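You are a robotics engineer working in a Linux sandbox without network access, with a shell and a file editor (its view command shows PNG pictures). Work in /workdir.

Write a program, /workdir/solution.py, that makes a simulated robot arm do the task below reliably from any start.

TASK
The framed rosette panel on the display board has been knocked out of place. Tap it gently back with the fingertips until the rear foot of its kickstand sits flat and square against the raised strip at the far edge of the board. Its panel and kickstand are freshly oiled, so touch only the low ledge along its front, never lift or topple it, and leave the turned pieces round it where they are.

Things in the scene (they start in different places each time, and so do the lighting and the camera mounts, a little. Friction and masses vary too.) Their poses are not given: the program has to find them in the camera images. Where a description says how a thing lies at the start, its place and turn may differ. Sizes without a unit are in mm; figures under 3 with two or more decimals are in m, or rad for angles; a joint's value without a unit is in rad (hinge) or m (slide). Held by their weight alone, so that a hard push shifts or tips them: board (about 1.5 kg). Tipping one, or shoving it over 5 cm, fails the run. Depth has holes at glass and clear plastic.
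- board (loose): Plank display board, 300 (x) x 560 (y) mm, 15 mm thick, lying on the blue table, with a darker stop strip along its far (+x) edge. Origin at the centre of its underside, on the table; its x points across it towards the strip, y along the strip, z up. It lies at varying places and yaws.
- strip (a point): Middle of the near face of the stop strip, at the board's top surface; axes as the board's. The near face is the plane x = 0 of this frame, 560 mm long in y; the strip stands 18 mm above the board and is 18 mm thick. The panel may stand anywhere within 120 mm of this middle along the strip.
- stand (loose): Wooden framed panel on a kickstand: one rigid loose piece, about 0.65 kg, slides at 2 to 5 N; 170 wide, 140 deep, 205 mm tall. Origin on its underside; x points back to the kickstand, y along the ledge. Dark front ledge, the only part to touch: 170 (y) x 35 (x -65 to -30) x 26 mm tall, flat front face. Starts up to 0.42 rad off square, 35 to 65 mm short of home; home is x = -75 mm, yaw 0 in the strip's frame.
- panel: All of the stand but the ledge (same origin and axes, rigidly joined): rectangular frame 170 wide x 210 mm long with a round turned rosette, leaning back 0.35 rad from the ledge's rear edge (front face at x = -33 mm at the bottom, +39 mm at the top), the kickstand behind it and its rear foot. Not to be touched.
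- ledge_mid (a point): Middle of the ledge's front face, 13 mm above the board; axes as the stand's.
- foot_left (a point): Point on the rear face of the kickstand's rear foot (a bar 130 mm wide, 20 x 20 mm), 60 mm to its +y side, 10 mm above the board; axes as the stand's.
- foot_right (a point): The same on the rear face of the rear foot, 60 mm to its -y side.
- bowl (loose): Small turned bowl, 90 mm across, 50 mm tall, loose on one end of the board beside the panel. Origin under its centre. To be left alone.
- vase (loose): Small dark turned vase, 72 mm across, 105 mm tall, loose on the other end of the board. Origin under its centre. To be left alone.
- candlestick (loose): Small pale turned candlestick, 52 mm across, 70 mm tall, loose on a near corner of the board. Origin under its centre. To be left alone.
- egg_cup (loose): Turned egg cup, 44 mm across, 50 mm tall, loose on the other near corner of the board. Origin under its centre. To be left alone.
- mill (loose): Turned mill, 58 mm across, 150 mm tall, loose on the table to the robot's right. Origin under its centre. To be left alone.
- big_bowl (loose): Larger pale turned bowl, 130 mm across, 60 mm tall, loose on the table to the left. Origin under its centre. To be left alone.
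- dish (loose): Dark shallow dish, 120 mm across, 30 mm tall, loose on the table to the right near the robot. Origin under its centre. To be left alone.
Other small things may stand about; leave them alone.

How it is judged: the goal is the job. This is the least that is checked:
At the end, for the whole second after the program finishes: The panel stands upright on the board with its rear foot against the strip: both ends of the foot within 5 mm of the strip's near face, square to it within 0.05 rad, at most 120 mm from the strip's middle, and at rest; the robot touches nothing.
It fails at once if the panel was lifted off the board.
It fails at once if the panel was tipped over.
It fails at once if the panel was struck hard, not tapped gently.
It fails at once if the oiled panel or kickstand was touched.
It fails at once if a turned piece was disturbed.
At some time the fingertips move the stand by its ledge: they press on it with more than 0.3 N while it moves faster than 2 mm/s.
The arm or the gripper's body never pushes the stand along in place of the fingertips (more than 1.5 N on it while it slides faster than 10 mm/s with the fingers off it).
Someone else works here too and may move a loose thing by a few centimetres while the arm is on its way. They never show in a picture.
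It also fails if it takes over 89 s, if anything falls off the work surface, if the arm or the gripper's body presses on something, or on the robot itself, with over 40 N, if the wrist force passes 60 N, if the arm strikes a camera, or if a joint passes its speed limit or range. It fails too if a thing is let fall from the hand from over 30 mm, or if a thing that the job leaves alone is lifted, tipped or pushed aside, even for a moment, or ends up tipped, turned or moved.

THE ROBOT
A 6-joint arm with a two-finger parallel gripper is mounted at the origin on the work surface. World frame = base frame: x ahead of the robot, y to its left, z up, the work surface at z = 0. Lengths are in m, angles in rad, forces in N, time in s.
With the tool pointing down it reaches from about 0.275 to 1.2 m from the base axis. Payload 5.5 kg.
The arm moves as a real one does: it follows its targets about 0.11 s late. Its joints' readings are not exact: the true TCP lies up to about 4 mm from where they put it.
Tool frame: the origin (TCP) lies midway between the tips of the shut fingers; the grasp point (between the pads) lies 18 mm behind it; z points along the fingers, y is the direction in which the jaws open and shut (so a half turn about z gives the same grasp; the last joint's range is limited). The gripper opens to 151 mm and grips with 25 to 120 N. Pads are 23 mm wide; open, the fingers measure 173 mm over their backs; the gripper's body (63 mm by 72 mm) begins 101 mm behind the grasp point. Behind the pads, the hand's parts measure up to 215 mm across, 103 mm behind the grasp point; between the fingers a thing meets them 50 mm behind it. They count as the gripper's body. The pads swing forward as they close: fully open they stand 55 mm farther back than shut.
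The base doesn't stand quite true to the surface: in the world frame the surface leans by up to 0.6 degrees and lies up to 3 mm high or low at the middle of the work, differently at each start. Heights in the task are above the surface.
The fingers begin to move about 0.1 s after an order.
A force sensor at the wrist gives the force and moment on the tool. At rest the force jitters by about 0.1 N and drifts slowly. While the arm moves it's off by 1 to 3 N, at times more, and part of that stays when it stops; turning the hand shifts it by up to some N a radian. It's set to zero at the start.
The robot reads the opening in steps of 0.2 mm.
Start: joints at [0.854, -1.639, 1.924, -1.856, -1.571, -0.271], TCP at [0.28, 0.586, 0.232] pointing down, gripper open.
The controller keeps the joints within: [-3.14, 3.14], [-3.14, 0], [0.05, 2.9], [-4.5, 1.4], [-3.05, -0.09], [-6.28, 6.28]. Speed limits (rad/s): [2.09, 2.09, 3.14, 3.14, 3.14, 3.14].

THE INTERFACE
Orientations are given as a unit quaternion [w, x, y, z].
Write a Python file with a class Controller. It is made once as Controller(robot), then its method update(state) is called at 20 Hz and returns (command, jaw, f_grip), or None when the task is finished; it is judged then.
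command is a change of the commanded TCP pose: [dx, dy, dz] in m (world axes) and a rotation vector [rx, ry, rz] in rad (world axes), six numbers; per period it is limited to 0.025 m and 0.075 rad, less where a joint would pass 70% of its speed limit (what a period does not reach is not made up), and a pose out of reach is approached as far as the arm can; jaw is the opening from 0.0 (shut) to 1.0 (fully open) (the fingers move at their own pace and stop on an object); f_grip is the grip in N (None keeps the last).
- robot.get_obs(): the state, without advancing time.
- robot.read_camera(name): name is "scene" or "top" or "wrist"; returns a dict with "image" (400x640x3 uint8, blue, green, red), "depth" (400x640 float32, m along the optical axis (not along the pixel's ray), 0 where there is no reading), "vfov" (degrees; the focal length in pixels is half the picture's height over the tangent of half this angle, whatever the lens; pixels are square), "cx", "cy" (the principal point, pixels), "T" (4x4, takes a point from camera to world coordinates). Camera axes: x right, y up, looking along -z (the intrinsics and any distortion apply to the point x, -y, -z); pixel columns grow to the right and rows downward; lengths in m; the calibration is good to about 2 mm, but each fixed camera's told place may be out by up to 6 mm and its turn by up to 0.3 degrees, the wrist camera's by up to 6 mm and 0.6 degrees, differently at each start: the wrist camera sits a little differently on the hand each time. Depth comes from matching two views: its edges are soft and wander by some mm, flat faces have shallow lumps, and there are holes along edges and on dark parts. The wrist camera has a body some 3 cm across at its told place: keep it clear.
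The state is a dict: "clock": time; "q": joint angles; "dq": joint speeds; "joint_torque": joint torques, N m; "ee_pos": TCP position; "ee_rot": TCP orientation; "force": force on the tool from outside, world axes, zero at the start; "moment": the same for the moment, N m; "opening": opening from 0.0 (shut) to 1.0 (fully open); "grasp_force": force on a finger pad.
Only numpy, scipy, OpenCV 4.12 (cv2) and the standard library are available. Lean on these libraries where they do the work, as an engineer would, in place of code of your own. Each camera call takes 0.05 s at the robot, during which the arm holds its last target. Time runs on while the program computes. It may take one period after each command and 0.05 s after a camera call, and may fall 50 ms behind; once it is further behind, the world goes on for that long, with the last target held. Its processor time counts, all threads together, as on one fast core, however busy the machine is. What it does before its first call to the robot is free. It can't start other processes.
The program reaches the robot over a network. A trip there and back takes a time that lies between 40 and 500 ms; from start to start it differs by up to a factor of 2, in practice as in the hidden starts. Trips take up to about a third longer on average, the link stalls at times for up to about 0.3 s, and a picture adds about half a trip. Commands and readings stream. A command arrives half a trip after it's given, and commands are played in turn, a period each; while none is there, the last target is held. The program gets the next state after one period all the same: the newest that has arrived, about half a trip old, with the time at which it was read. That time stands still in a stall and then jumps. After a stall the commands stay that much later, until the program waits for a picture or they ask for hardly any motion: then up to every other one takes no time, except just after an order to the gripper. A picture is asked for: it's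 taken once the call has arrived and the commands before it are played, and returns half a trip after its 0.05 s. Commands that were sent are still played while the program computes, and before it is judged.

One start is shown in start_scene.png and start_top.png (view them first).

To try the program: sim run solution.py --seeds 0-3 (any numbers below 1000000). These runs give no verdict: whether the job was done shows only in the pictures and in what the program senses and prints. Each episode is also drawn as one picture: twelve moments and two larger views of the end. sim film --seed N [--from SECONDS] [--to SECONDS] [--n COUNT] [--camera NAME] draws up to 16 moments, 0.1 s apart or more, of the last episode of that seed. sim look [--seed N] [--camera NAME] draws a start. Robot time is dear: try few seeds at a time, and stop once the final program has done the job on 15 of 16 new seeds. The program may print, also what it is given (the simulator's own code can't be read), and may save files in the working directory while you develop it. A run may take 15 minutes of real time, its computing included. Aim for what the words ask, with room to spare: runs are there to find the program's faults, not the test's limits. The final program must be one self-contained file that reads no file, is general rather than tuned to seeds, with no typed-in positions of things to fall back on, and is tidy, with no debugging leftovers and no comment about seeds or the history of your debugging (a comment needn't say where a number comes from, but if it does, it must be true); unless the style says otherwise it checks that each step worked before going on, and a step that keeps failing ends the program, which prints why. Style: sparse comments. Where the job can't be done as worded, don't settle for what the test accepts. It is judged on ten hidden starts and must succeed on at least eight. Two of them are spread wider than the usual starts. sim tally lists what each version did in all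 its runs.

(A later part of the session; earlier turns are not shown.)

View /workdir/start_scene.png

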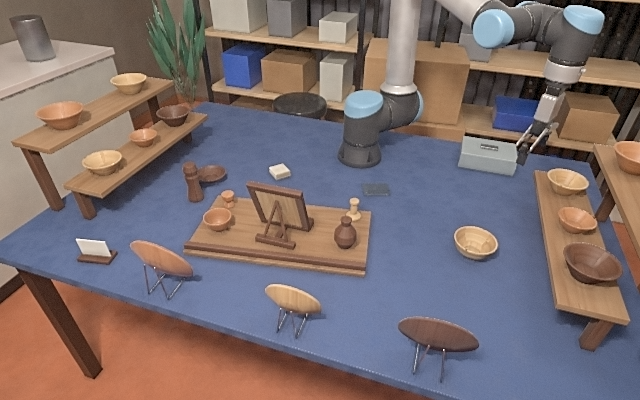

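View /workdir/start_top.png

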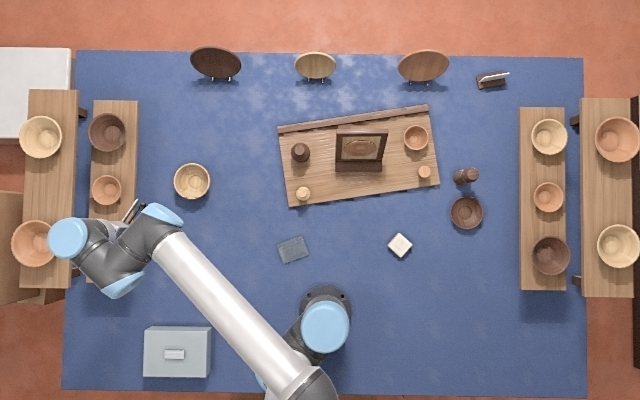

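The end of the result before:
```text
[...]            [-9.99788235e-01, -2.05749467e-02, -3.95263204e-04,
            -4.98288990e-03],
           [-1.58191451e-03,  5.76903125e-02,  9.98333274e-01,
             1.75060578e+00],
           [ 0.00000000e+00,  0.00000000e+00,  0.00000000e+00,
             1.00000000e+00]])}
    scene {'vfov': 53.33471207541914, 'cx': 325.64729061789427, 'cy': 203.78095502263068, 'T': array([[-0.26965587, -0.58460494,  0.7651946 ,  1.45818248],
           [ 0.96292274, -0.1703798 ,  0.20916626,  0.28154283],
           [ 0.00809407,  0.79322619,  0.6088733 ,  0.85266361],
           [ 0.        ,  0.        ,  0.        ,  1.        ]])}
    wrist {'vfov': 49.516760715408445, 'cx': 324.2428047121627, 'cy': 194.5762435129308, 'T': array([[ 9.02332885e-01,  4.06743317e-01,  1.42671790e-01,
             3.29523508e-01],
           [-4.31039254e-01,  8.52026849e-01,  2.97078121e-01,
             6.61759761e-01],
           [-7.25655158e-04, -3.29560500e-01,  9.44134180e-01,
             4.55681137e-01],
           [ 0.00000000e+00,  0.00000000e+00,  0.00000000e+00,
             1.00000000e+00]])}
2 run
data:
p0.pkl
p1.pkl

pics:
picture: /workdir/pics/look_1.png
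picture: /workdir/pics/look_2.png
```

```bash
cd /workdir; cat > dev/v.py <<'E'
import numpy as np, pickle, cv2, sys
def cloud(c):
    d=c['depth'];f=200/np.tan(np.radians(c['vfov'])/2)
    v,u=np.mgrid[:400,:640]
    P=np.stack([(u-c['cx'])/f*d,-(v-c['cy'])/f*d,-d],-1)
    return P@c['T'][:3,:3].T+c['T'][:3,3]
def hm(c,lo=-.01,hi=.07):
    z=cloud(c)[...,2]
    im=cv2.applyColorMap(np.uint8(np.clip((z-lo)/(hi-lo),0,1)*255),cv2.COLORMAP_TURBO)
    im[c['depth']==0]=0
    return im
if __name__=='__main__':
    d=pickle.load(open(sys.argv[1],'rb'))
    rows=[np.hstack([d[n]['image'],hm(d[n])]) for n in('top','scene','wrist')]
    cv2.imwrite('v.png',np.vstack(rows))
    c=d['top']
    cv2.imwrite('v2.png',cv2.resize(np.hstack([c['image'][60:260,240:480],hm(c)[60:260,240:480]]),None,fx=3.5,fy=3.5,interpolation=cv2.INTER_NEAREST))
    from scipy.spatial.transform import Rotation as R
    q=d['st']['ee_rot'];Rm=R.from_quat(np.r_[q[1:],q[0]]).as_matrix()
    T=np.eye(4);T[:3,:3]=Rm;T[:3,3]=d['st']['ee_pos']
    print(Rm);print(np.linalg.inv(T)@d['wrist']['T'])
E
python3 dev/v.py data/p0.pkl
```

View /workdir/v.png

View /workdir/v2.png

```text
[[ 4.31178165e-01  9.02266807e-01  3.61884115e-06]
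 [ 9.02266807e-01 -4.31178165e-01  1.93904702e-06]
 [ 3.30990305e-06  2.42908551e-06 -1.00000000e+00]]
[[ 1.53823466e-04  9.44133290e-01  3.29563813e-01  8.91504484e-02]
 [ 9.99999723e-01 -3.85180212e-04  6.36714433e-04  1.19769445e-02]
 [ 7.28084752e-04  3.29563624e-01 -9.44133088e-01 -2.23672031e-01]
 [ 0.00000000e+00  0.00000000e+00  0.00000000e+00  1.00000000e+00]]
```

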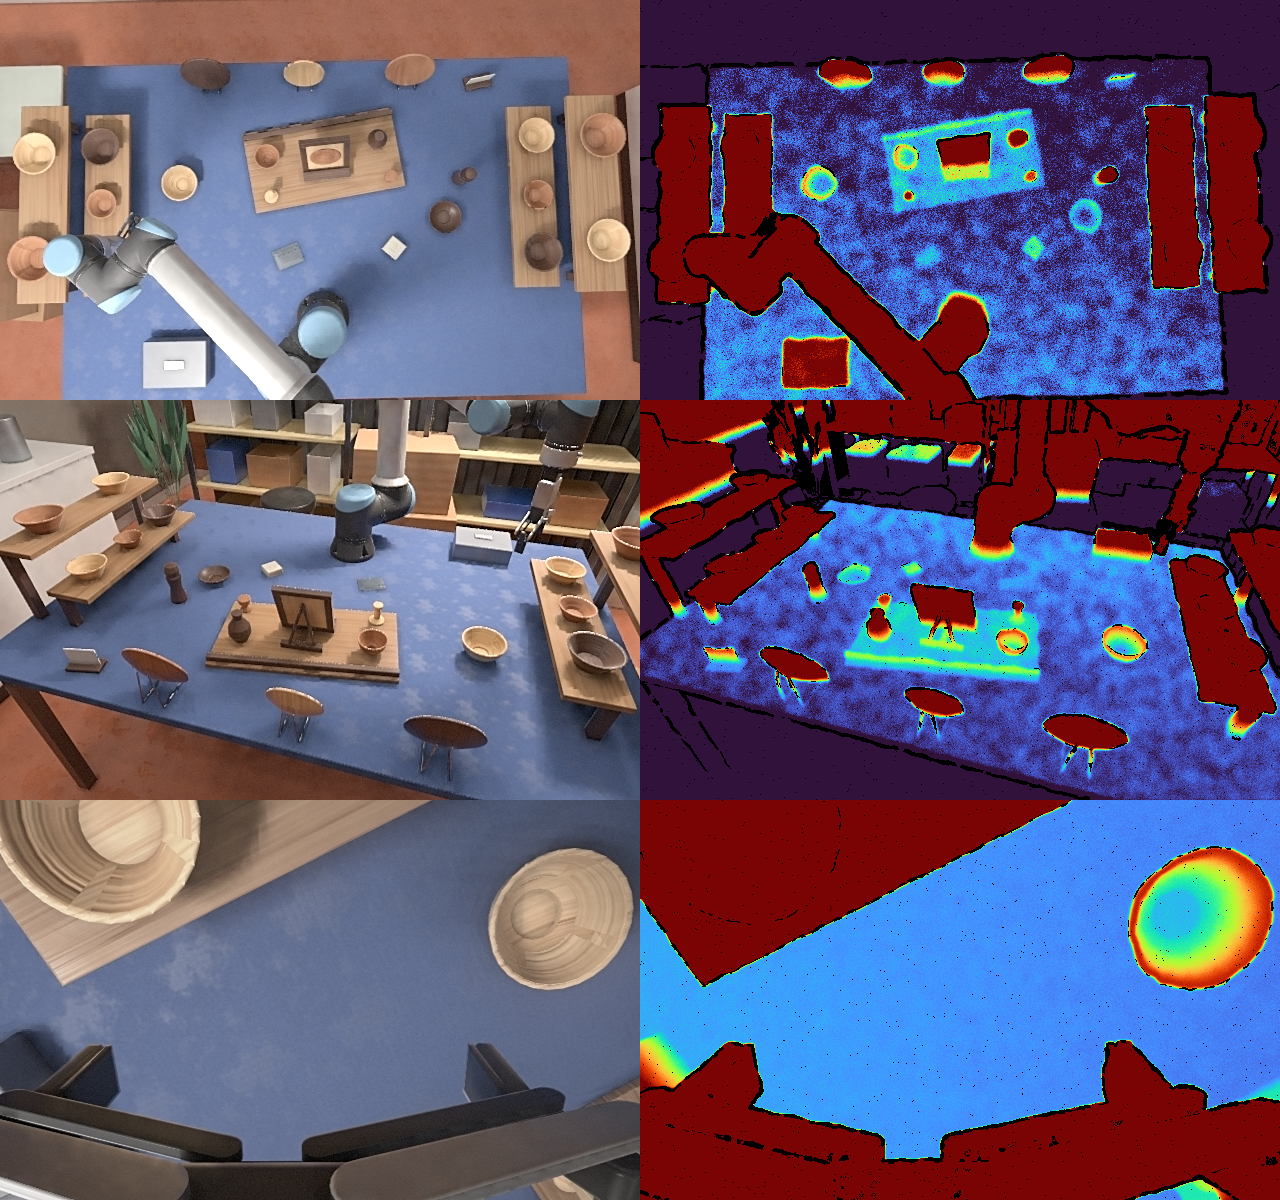

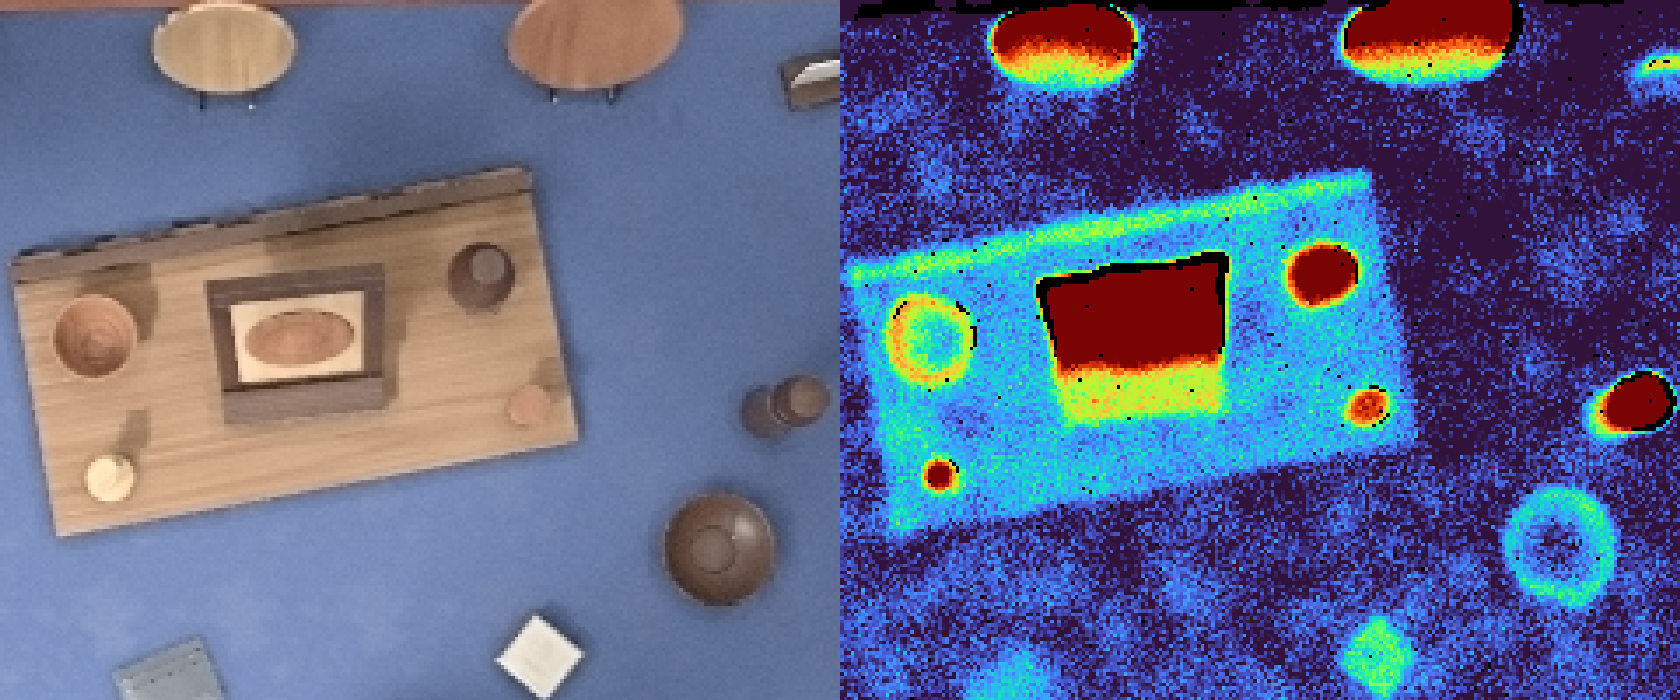

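```bash
cd /workdir; cat > dev/base.py <<'E'
import cv2
import numpy as np
from scipy.spatial.transform import Rotation as Rot
DT=0.05
def rot2(a):
    return np.array([[np.cos(a), -np.sin(a)], [np.sin(a), np.cos(a)]])
def cloud(cam):
    d = cam["depth"]
    f = d.shape[0] / 2 / np.tan(np.radians(cam["vfov"]) / 2)
    v, u = np.mgrid[:d.shape[0], :d.shape[1]]
    p = np.stack([(u - cam["cx"]) / f * d, (cam["cy"] - v) / f * d, -d], -1)
    return p @ cam["T"][:3, :3].T + cam["T"][:3, 3]
def coarse(cam):
    ok=cam['depth']>0
    p=cloud(cam)[ok]; bgr=cam['image'][ok].astype(float)
    blue=bgr[:,0]>1.1*bgr[:,2]
    res,lo,n=0.005,np.array([0.1,-0.75]),(200,300)
    ij=np.floor((p[:,:2]-lo)/res).astype(int)
    k=(ij>=0).all(1)&(ij<n).all(1)
    val=np.where(blue,-1.,np.where((p[:,2]>-0.01)&(p[:,2]<0.05),1.,0.))
    flat=ij[k,0]*n[1]+ij[k,1]
    grid=(np.bincount(flat,val[k],n[0]*n[1])/np.maximum(np.bincount(flat,minlength=n[0]*n[1]),1)).reshape(n).astype(np.float32)
    g=np.stack(np.mgrid[-72:73,-72:73],-1)*res
    best=(-1e9,)
    for yaw in np.arange(-.7,.71,.025):
        l=np.abs(g@rot2(yaw))-[.15,.28]
        d=l.max(-1)
        t=np.where(d<0,np.where(d>-.03,1,.2),np.where(d<.03,-1,0)).astype(np.float32)
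        s=cv2.filter2D(grid,-1,t,borderType=cv2.BORDER_CONSTANT)/np.abs(t).sum()
        i=np.unravel_index(s.argmax(),n)
        if s[i]>best[0]: best=(s[i],lo+(np.array(i)+.5)*res,yaw)
    sc,c,yaw=best
    l=(p[:,:2]-c)@rot2(yaw)
    m=(np.abs(l)<[.17,.26]).all(1)&(p[:,2]>.145)&(p[:,2]<.24)
    q=p[m]
    xy=q[:,:2]
    best=min(np.arange(-.7,.7,.01)+yaw,key=lambda a:np.std(xy@rot2(a)[:,0]-np.tan(.35)*np.minimum(q[:,2],.21)))
    l=xy@rot2(best)
    x=np.median(l[:,0]-(-.033+np.tan(.35)*(q[:,2]-.015-.008)))
    y=np.mean(np.percentile(l[:,1],[3,97]))
    return sc,np.r_[c,yaw],np.r_[rot2(best)@[x,y],best]
def hand(yaw,tilt):
    return Rot.from_euler('z',yaw)*Rot.from_euler('y',np.pi-tilt)
E
cat > dev/t1.py <<'E'
import sys,pickle,time;sys.path.insert(0,'dev')
from base import *
for k in (0,1):
    d=pickle.load(open(f'data/p{k}.pkl','rb'));t=time.time();print(coarse(d['top']),time.time()-t)
print(hand(0,.2).as_matrix())
E
python3 dev/t1.py
cat dev/base.py > dev/probe2.py; cat >> dev/probe2.py <<'E'
import pickle
class Controller:
    def __init__(s,r):
        s.r=r;s.g=s.run();s.jaw=1.;s.p=None
    def update(s,st):
        s.st=st
        if s.p is None:
            s.p=st['ee_pos'].copy();s.R=Rot.from_quat(np.roll(st['ee_rot'],-1))
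        c=next(s.g,None)
        return None if c is None else (c,s.jaw,25)
    def move(s,p,R,v=.2,w=.9):
        dp=p-s.p;dr=(R*s.R.inv()).as_rotvec()
        n=int(max(np.linalg.norm(dp)/v,np.linalg.norm(dr)/w,.3)*1.5/DT)
        u=np.linspace(0,1,n+1);u=u*u*(3-2*u)
        for d in np.diff(u): yield np.r_[dp*d,dr*d]
        s.p=p;s.R=R
    def wait(s,n):
        for _ in range(n): yield np.zeros(6)
    def snap(s,name,n=20):
        yield from s.wait(n)
        t=s.st['clock']
        c=s.r.read_camera('wrist');yield from s.wait(1)
        c['st']=s.st;s.out[name]=c
        print(name,t,s.st['clock'],(s.st['ee_pos']-s.p).round(5),s.st['q'].round(2),s.st['opening'],s.st['force'].round(2))
    def run(s):
        s.out={}
        sc,b,t=coarse(s.r.read_camera('top'));print(sc,b,t)
        at=lambda x,z:np.r_[t[:2]+rot2(t[2])@[x,0],z]
        yield from s.move(s.p+[0,0,.08],s.R)
        s.jaw=0
        yield from s.move(at(-.12,.3),hand(t[2],.2))
        yield from s.snap('hi0')
        yield from s.move(at(-.11,.16),hand(t[2],.2))
        yield from s.snap('mid0')
        s.jaw=.55
        yield from s.snap('mid55',30)
        yield from s.move(at(-.11,.04),hand(t[2],.2))
        for j in (.55,.7,.4,0):
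            s.jaw=j
            yield from s.snap(f'lo{j}',30)
        yield from s.move(at(-.11,.16),hand(t[2],.2))
        yield from s.move(at(-.11,.16),hand(t[2],.4))
        yield from s.snap('mid0t')
        s.out['b']=b;s.out['t']=t
        pickle.dump(s.out,open('/workdir/data/views.pkl','wb'))
E
```

```text
(np.float32(0.8371257), array([ 0.5675, -0.0025,  0.15  ]), array([ 0.56749767, -0.00946569,  0.08      ])) 0.30876946449279785
(np.float32(0.83053565), array([ 0.5475, -0.0475, -0.175 ]), array([ 0.55444386, -0.02319606, -0.015     ])) 0.3005948066711426
[[-0.98006658  0.          0.19866933]
 [ 0.          1.          0.        ]
 [-0.19866933  0.         -0.98006658]]
```

```bash
cd /workdir; sim run dev/probe2.py --seeds 1; cat > dev/t2.py <<'E'
import sys,pickle;sys.path.insert(0,'dev')
from v import *
d=pickle.load(open('data/views.pkl','rb'))
ks=[k for k in d if len(k)>1]
cv2.imwrite('v.png',np.vstack([np.hstack([d[k]['image'],hm(d[k])]) for k in ks[:4]]))
cv2.imwrite('v2.png',np.vstack([np.hstack([d[k]['image'],hm(d[k])]) for k in ks[4:]]))
E
python3 dev/t2.py
```

View /workdir/v.png

View /workdir/v2.png

```text
seed 1: ran (23.52 s, 0.25 s of it while the program computed)
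  peaks (forces smoothed over 0.04 s; joint_speed as a share of its limit): {'wrist_N': 1.66, 'joint_speed': 0.38}
  printed:
    0.8371257 [ 0.5675 -0.0025  0.15  ] [ 0.56749767 -0.00946569  0.08      ]
    hi0 6.7083 7.0917 [-0.e+00 -1.e-05  0.e+00] [-0.56 -2.21  2.21 -1.74 -1.45 -3.77] -0.0 [-0.73  2.79  0.17]
    mid0 9.125 9.475 [ 1.e-05 -1.e-05  1.e-05] [-0.54 -2.13  2.43 -2.03 -1.45 -3.75] -0.0 [-0.6   2.7   0.39]
    mid55 10.9583 11.3083 [ 0. -0.  0.] [-0.54 -2.13  2.43 -2.03 -1.45 -3.75] 0.5501061007957561 [-0.57  2.71  0.25]
    lo0.55 13.65 13.95 [-0. -0.  0.] [-0.54 -1.99  2.6  -2.35 -1.45 -3.75] 0.5501061007957561 [-0.6   2.77  0.72]
    lo0.7 15.4417 15.8083 [-0. -0. -0.] [-0.54 -1.99  2.6  -2.35 -1.45 -3.75] 0.6994628647214854 [-0.53  2.94  0.63]
    lo0.4 17.3083 17.6167 [-0.e+00 -0.e+00 -1.e-05] [-0.54 -1.99  2.6  -2.35 -1.45 -3.75] 0.39927055702917774 [-0.68  2.81  0.52]
    lo0 19.125 19.45 [0. 0. 0.] [-0.54 -1.99  2.6  -2.35 -1.45 -3.75] 0.0 [-0.6   2.53  0.6 ]
    mid0t 21.7167 22.0833 [0. 0. 0.] [-0.71 -2.33  2.56 -2.09 -1.29 -3.89] 0.0 [-0.44  2.51  0.23]
seed 1 drawn, picture: /workdir/pics/film_3_1.png
1 run
```

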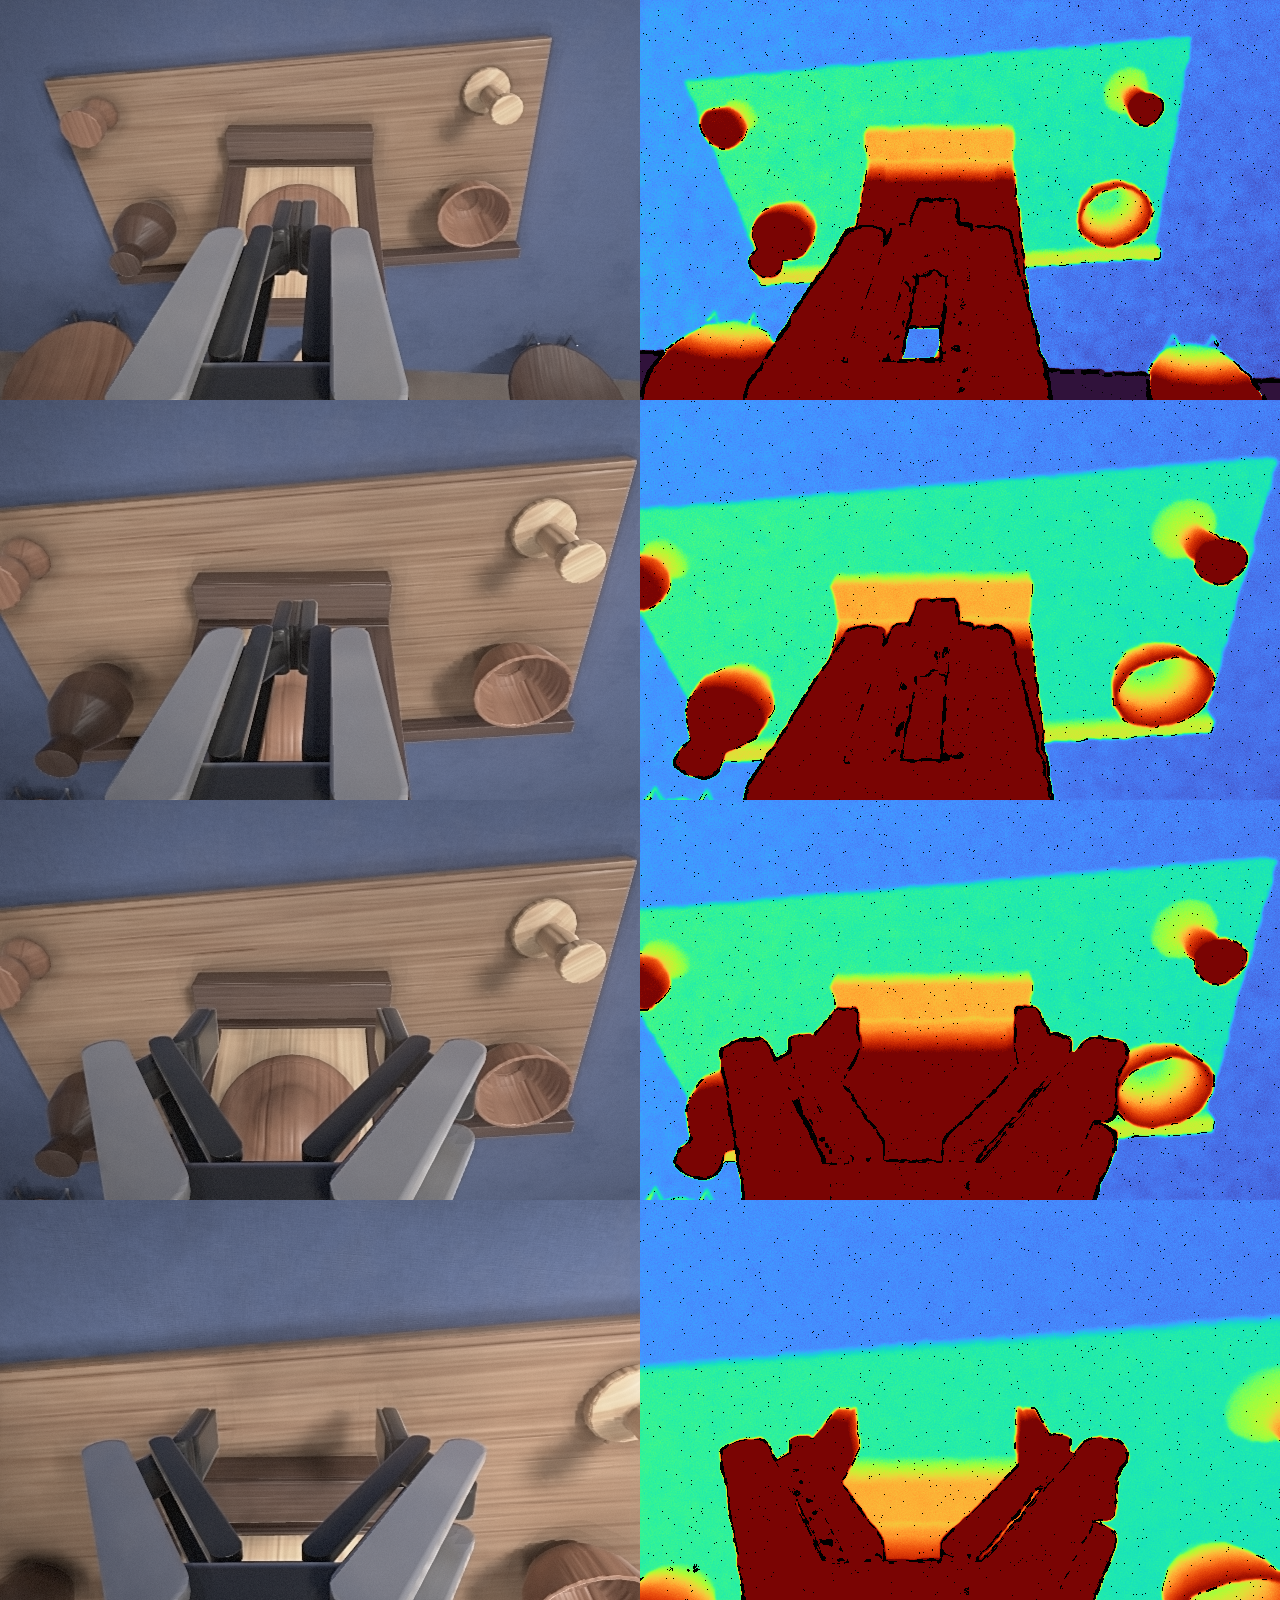

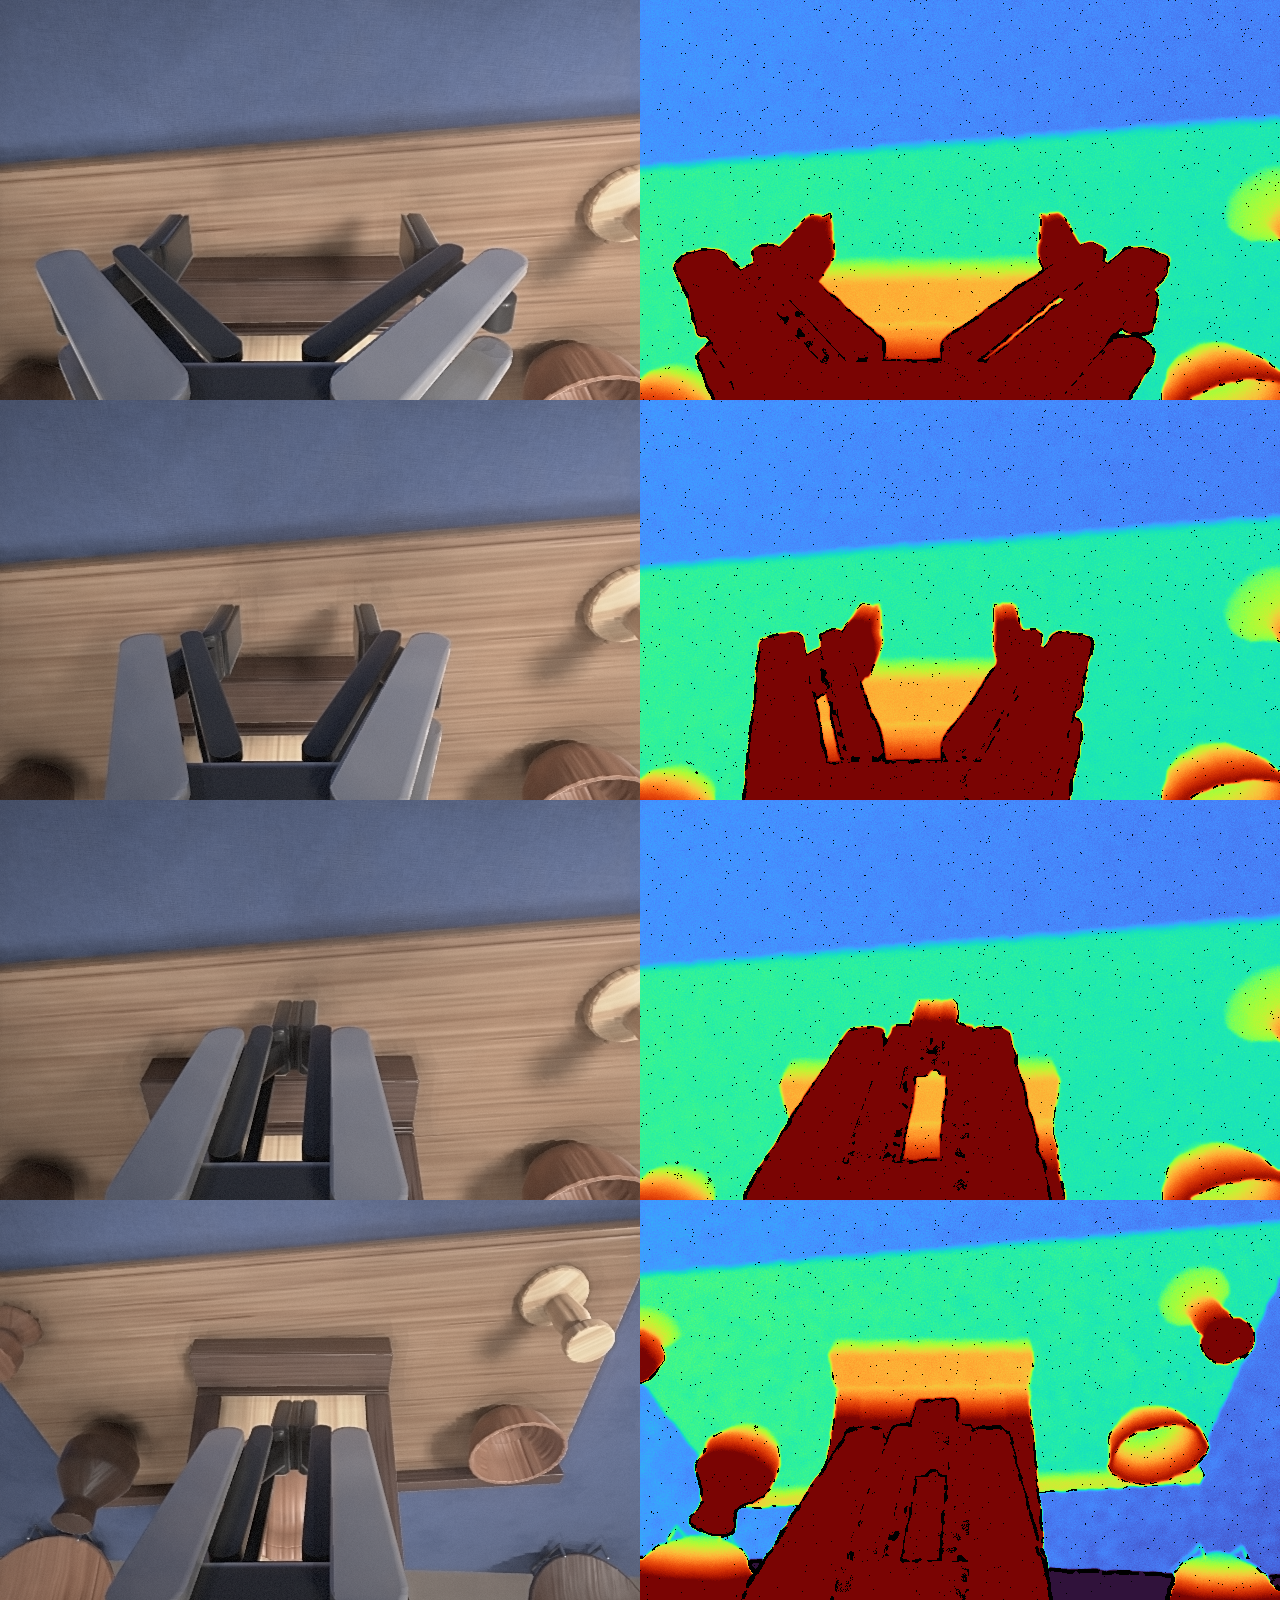

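```bash
cd /workdir; cat > dev/t3.py <<'E'
import sys,pickle;sys.path.insert(0,'dev')
from base import *
d=pickle.load(open('data/views.pkl','rb'))
def plot(P,xr,yr,s,name=None):
    W,H=int((xr[1]-xr[0])*s),int((yr[1]-yr[0])*s)
    im=np.full((H,W,3),255,np.uint8)
    for x in np.arange(np.ceil(xr[0]/10)*10,xr[1],10): cv2.line(im,(int((x-xr[0])*s),0),(int((x-xr[0])*s),H),(220,220,220));cv2.putText(im,str(int(x)),(int((x-xr[0])*s),H-3),0,.33,(0,0,200))
    for y in np.arange(np.ceil(yr[0]/10)*10,yr[1],10): cv2.line(im,(0,int((yr[1]-y)*s)),(W,int((yr[1]-y)*s)),(220,220,220));cv2.putText(im,str(int(y)),(0,int((yr[1]-y)*s)),0,.33,(0,0,200))
    u=((P[:,0]-xr[0])*s).astype(int);v=((yr[1]-P[:,1])*s).astype(int);k=(u>=0)&(u<W)&(v>=0)&(v<H)
    im[v[k],u[k]]=0
    return im
if __name__=='__main__':
  ims=[];f=[]
  for k in ('hi0','mid0','mid0t','lo0.55'):
    c=d[k];p=cloud(c)[c['depth']>0]
    b=d['b'];l=np.c_[(p[:,:2]-b[:2])@rot2(b[2]),p[:,2]]
    m=(np.abs(l[:,:2])<[.12,.25]).all(1)&(np.abs(l[:,2]-.015)<.008)
    for _ in range(3):
        A=np.c_[l[:,:2],np.ones(len(l))];co=np.linalg.lstsq(A[m],l[m,2],rcond=None)[0];h=l[:,2]-A@co
        m=(np.abs(l[:,:2])<[.12,.25]).all(1)&(np.abs(h)<.002)
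    print(k,co,h[m].std())
    l[:,2]=h
    ims.append(plot(l[(np.abs(l[:,1])>.1)&(np.abs(l[:,1])<.15)][:,[0,2]]*1e3,(-170,170),(-20,30),4.5))
    t=d['t'];l=np.c_[(p[:,:2]-t[:2])@rot2(t[2]),h]
    ims.append(plot(l[np.abs(l[:,1])<.035][:,[0,2]]*1e3,(-170,170),(-10,70),4.5))
  cv2.imwrite('v.png',np.vstack(ims))
  for k in ('mid0','lo0.4','mid55','lo0.55','lo0.7'):
    c=d[k];p=cloud(c)[c['depth']>0]
    R=Rot.from_quat(np.roll(c['st']['ee_rot'],-1));l=R.inv().apply(p-c['st']['ee_pos'])*1e3
    l=l[(l[:,2]<10)]
    f.append(np.hstack([plot(l[:,[1,2]]*[1,-1],(-100,100),(-10,70),4),plot(l[np.abs(l[:,1])<75][:,[0,2]]*[1,-1],(-50,50),(-10,70),4)]))
  cv2.imwrite('v2.png',np.vstack(f))
E
python3 dev/t3.py
```

View /workdir/v.png

View /workdir/v2.png

View /workdir/pics/film_3_1.png

```text
hi0 [-0.00356324 -0.0070211   0.01882579] 0.0008792424186750274
mid0 [-0.00283647 -0.00704959  0.01869195] 0.0007466378304404673
mid0t [-0.00384361 -0.00711649  0.01905172] 0.0007366611132091698
lo0.55 [-0.00317958 -0.00716501  0.01854012] 0.0006079888861772487
```

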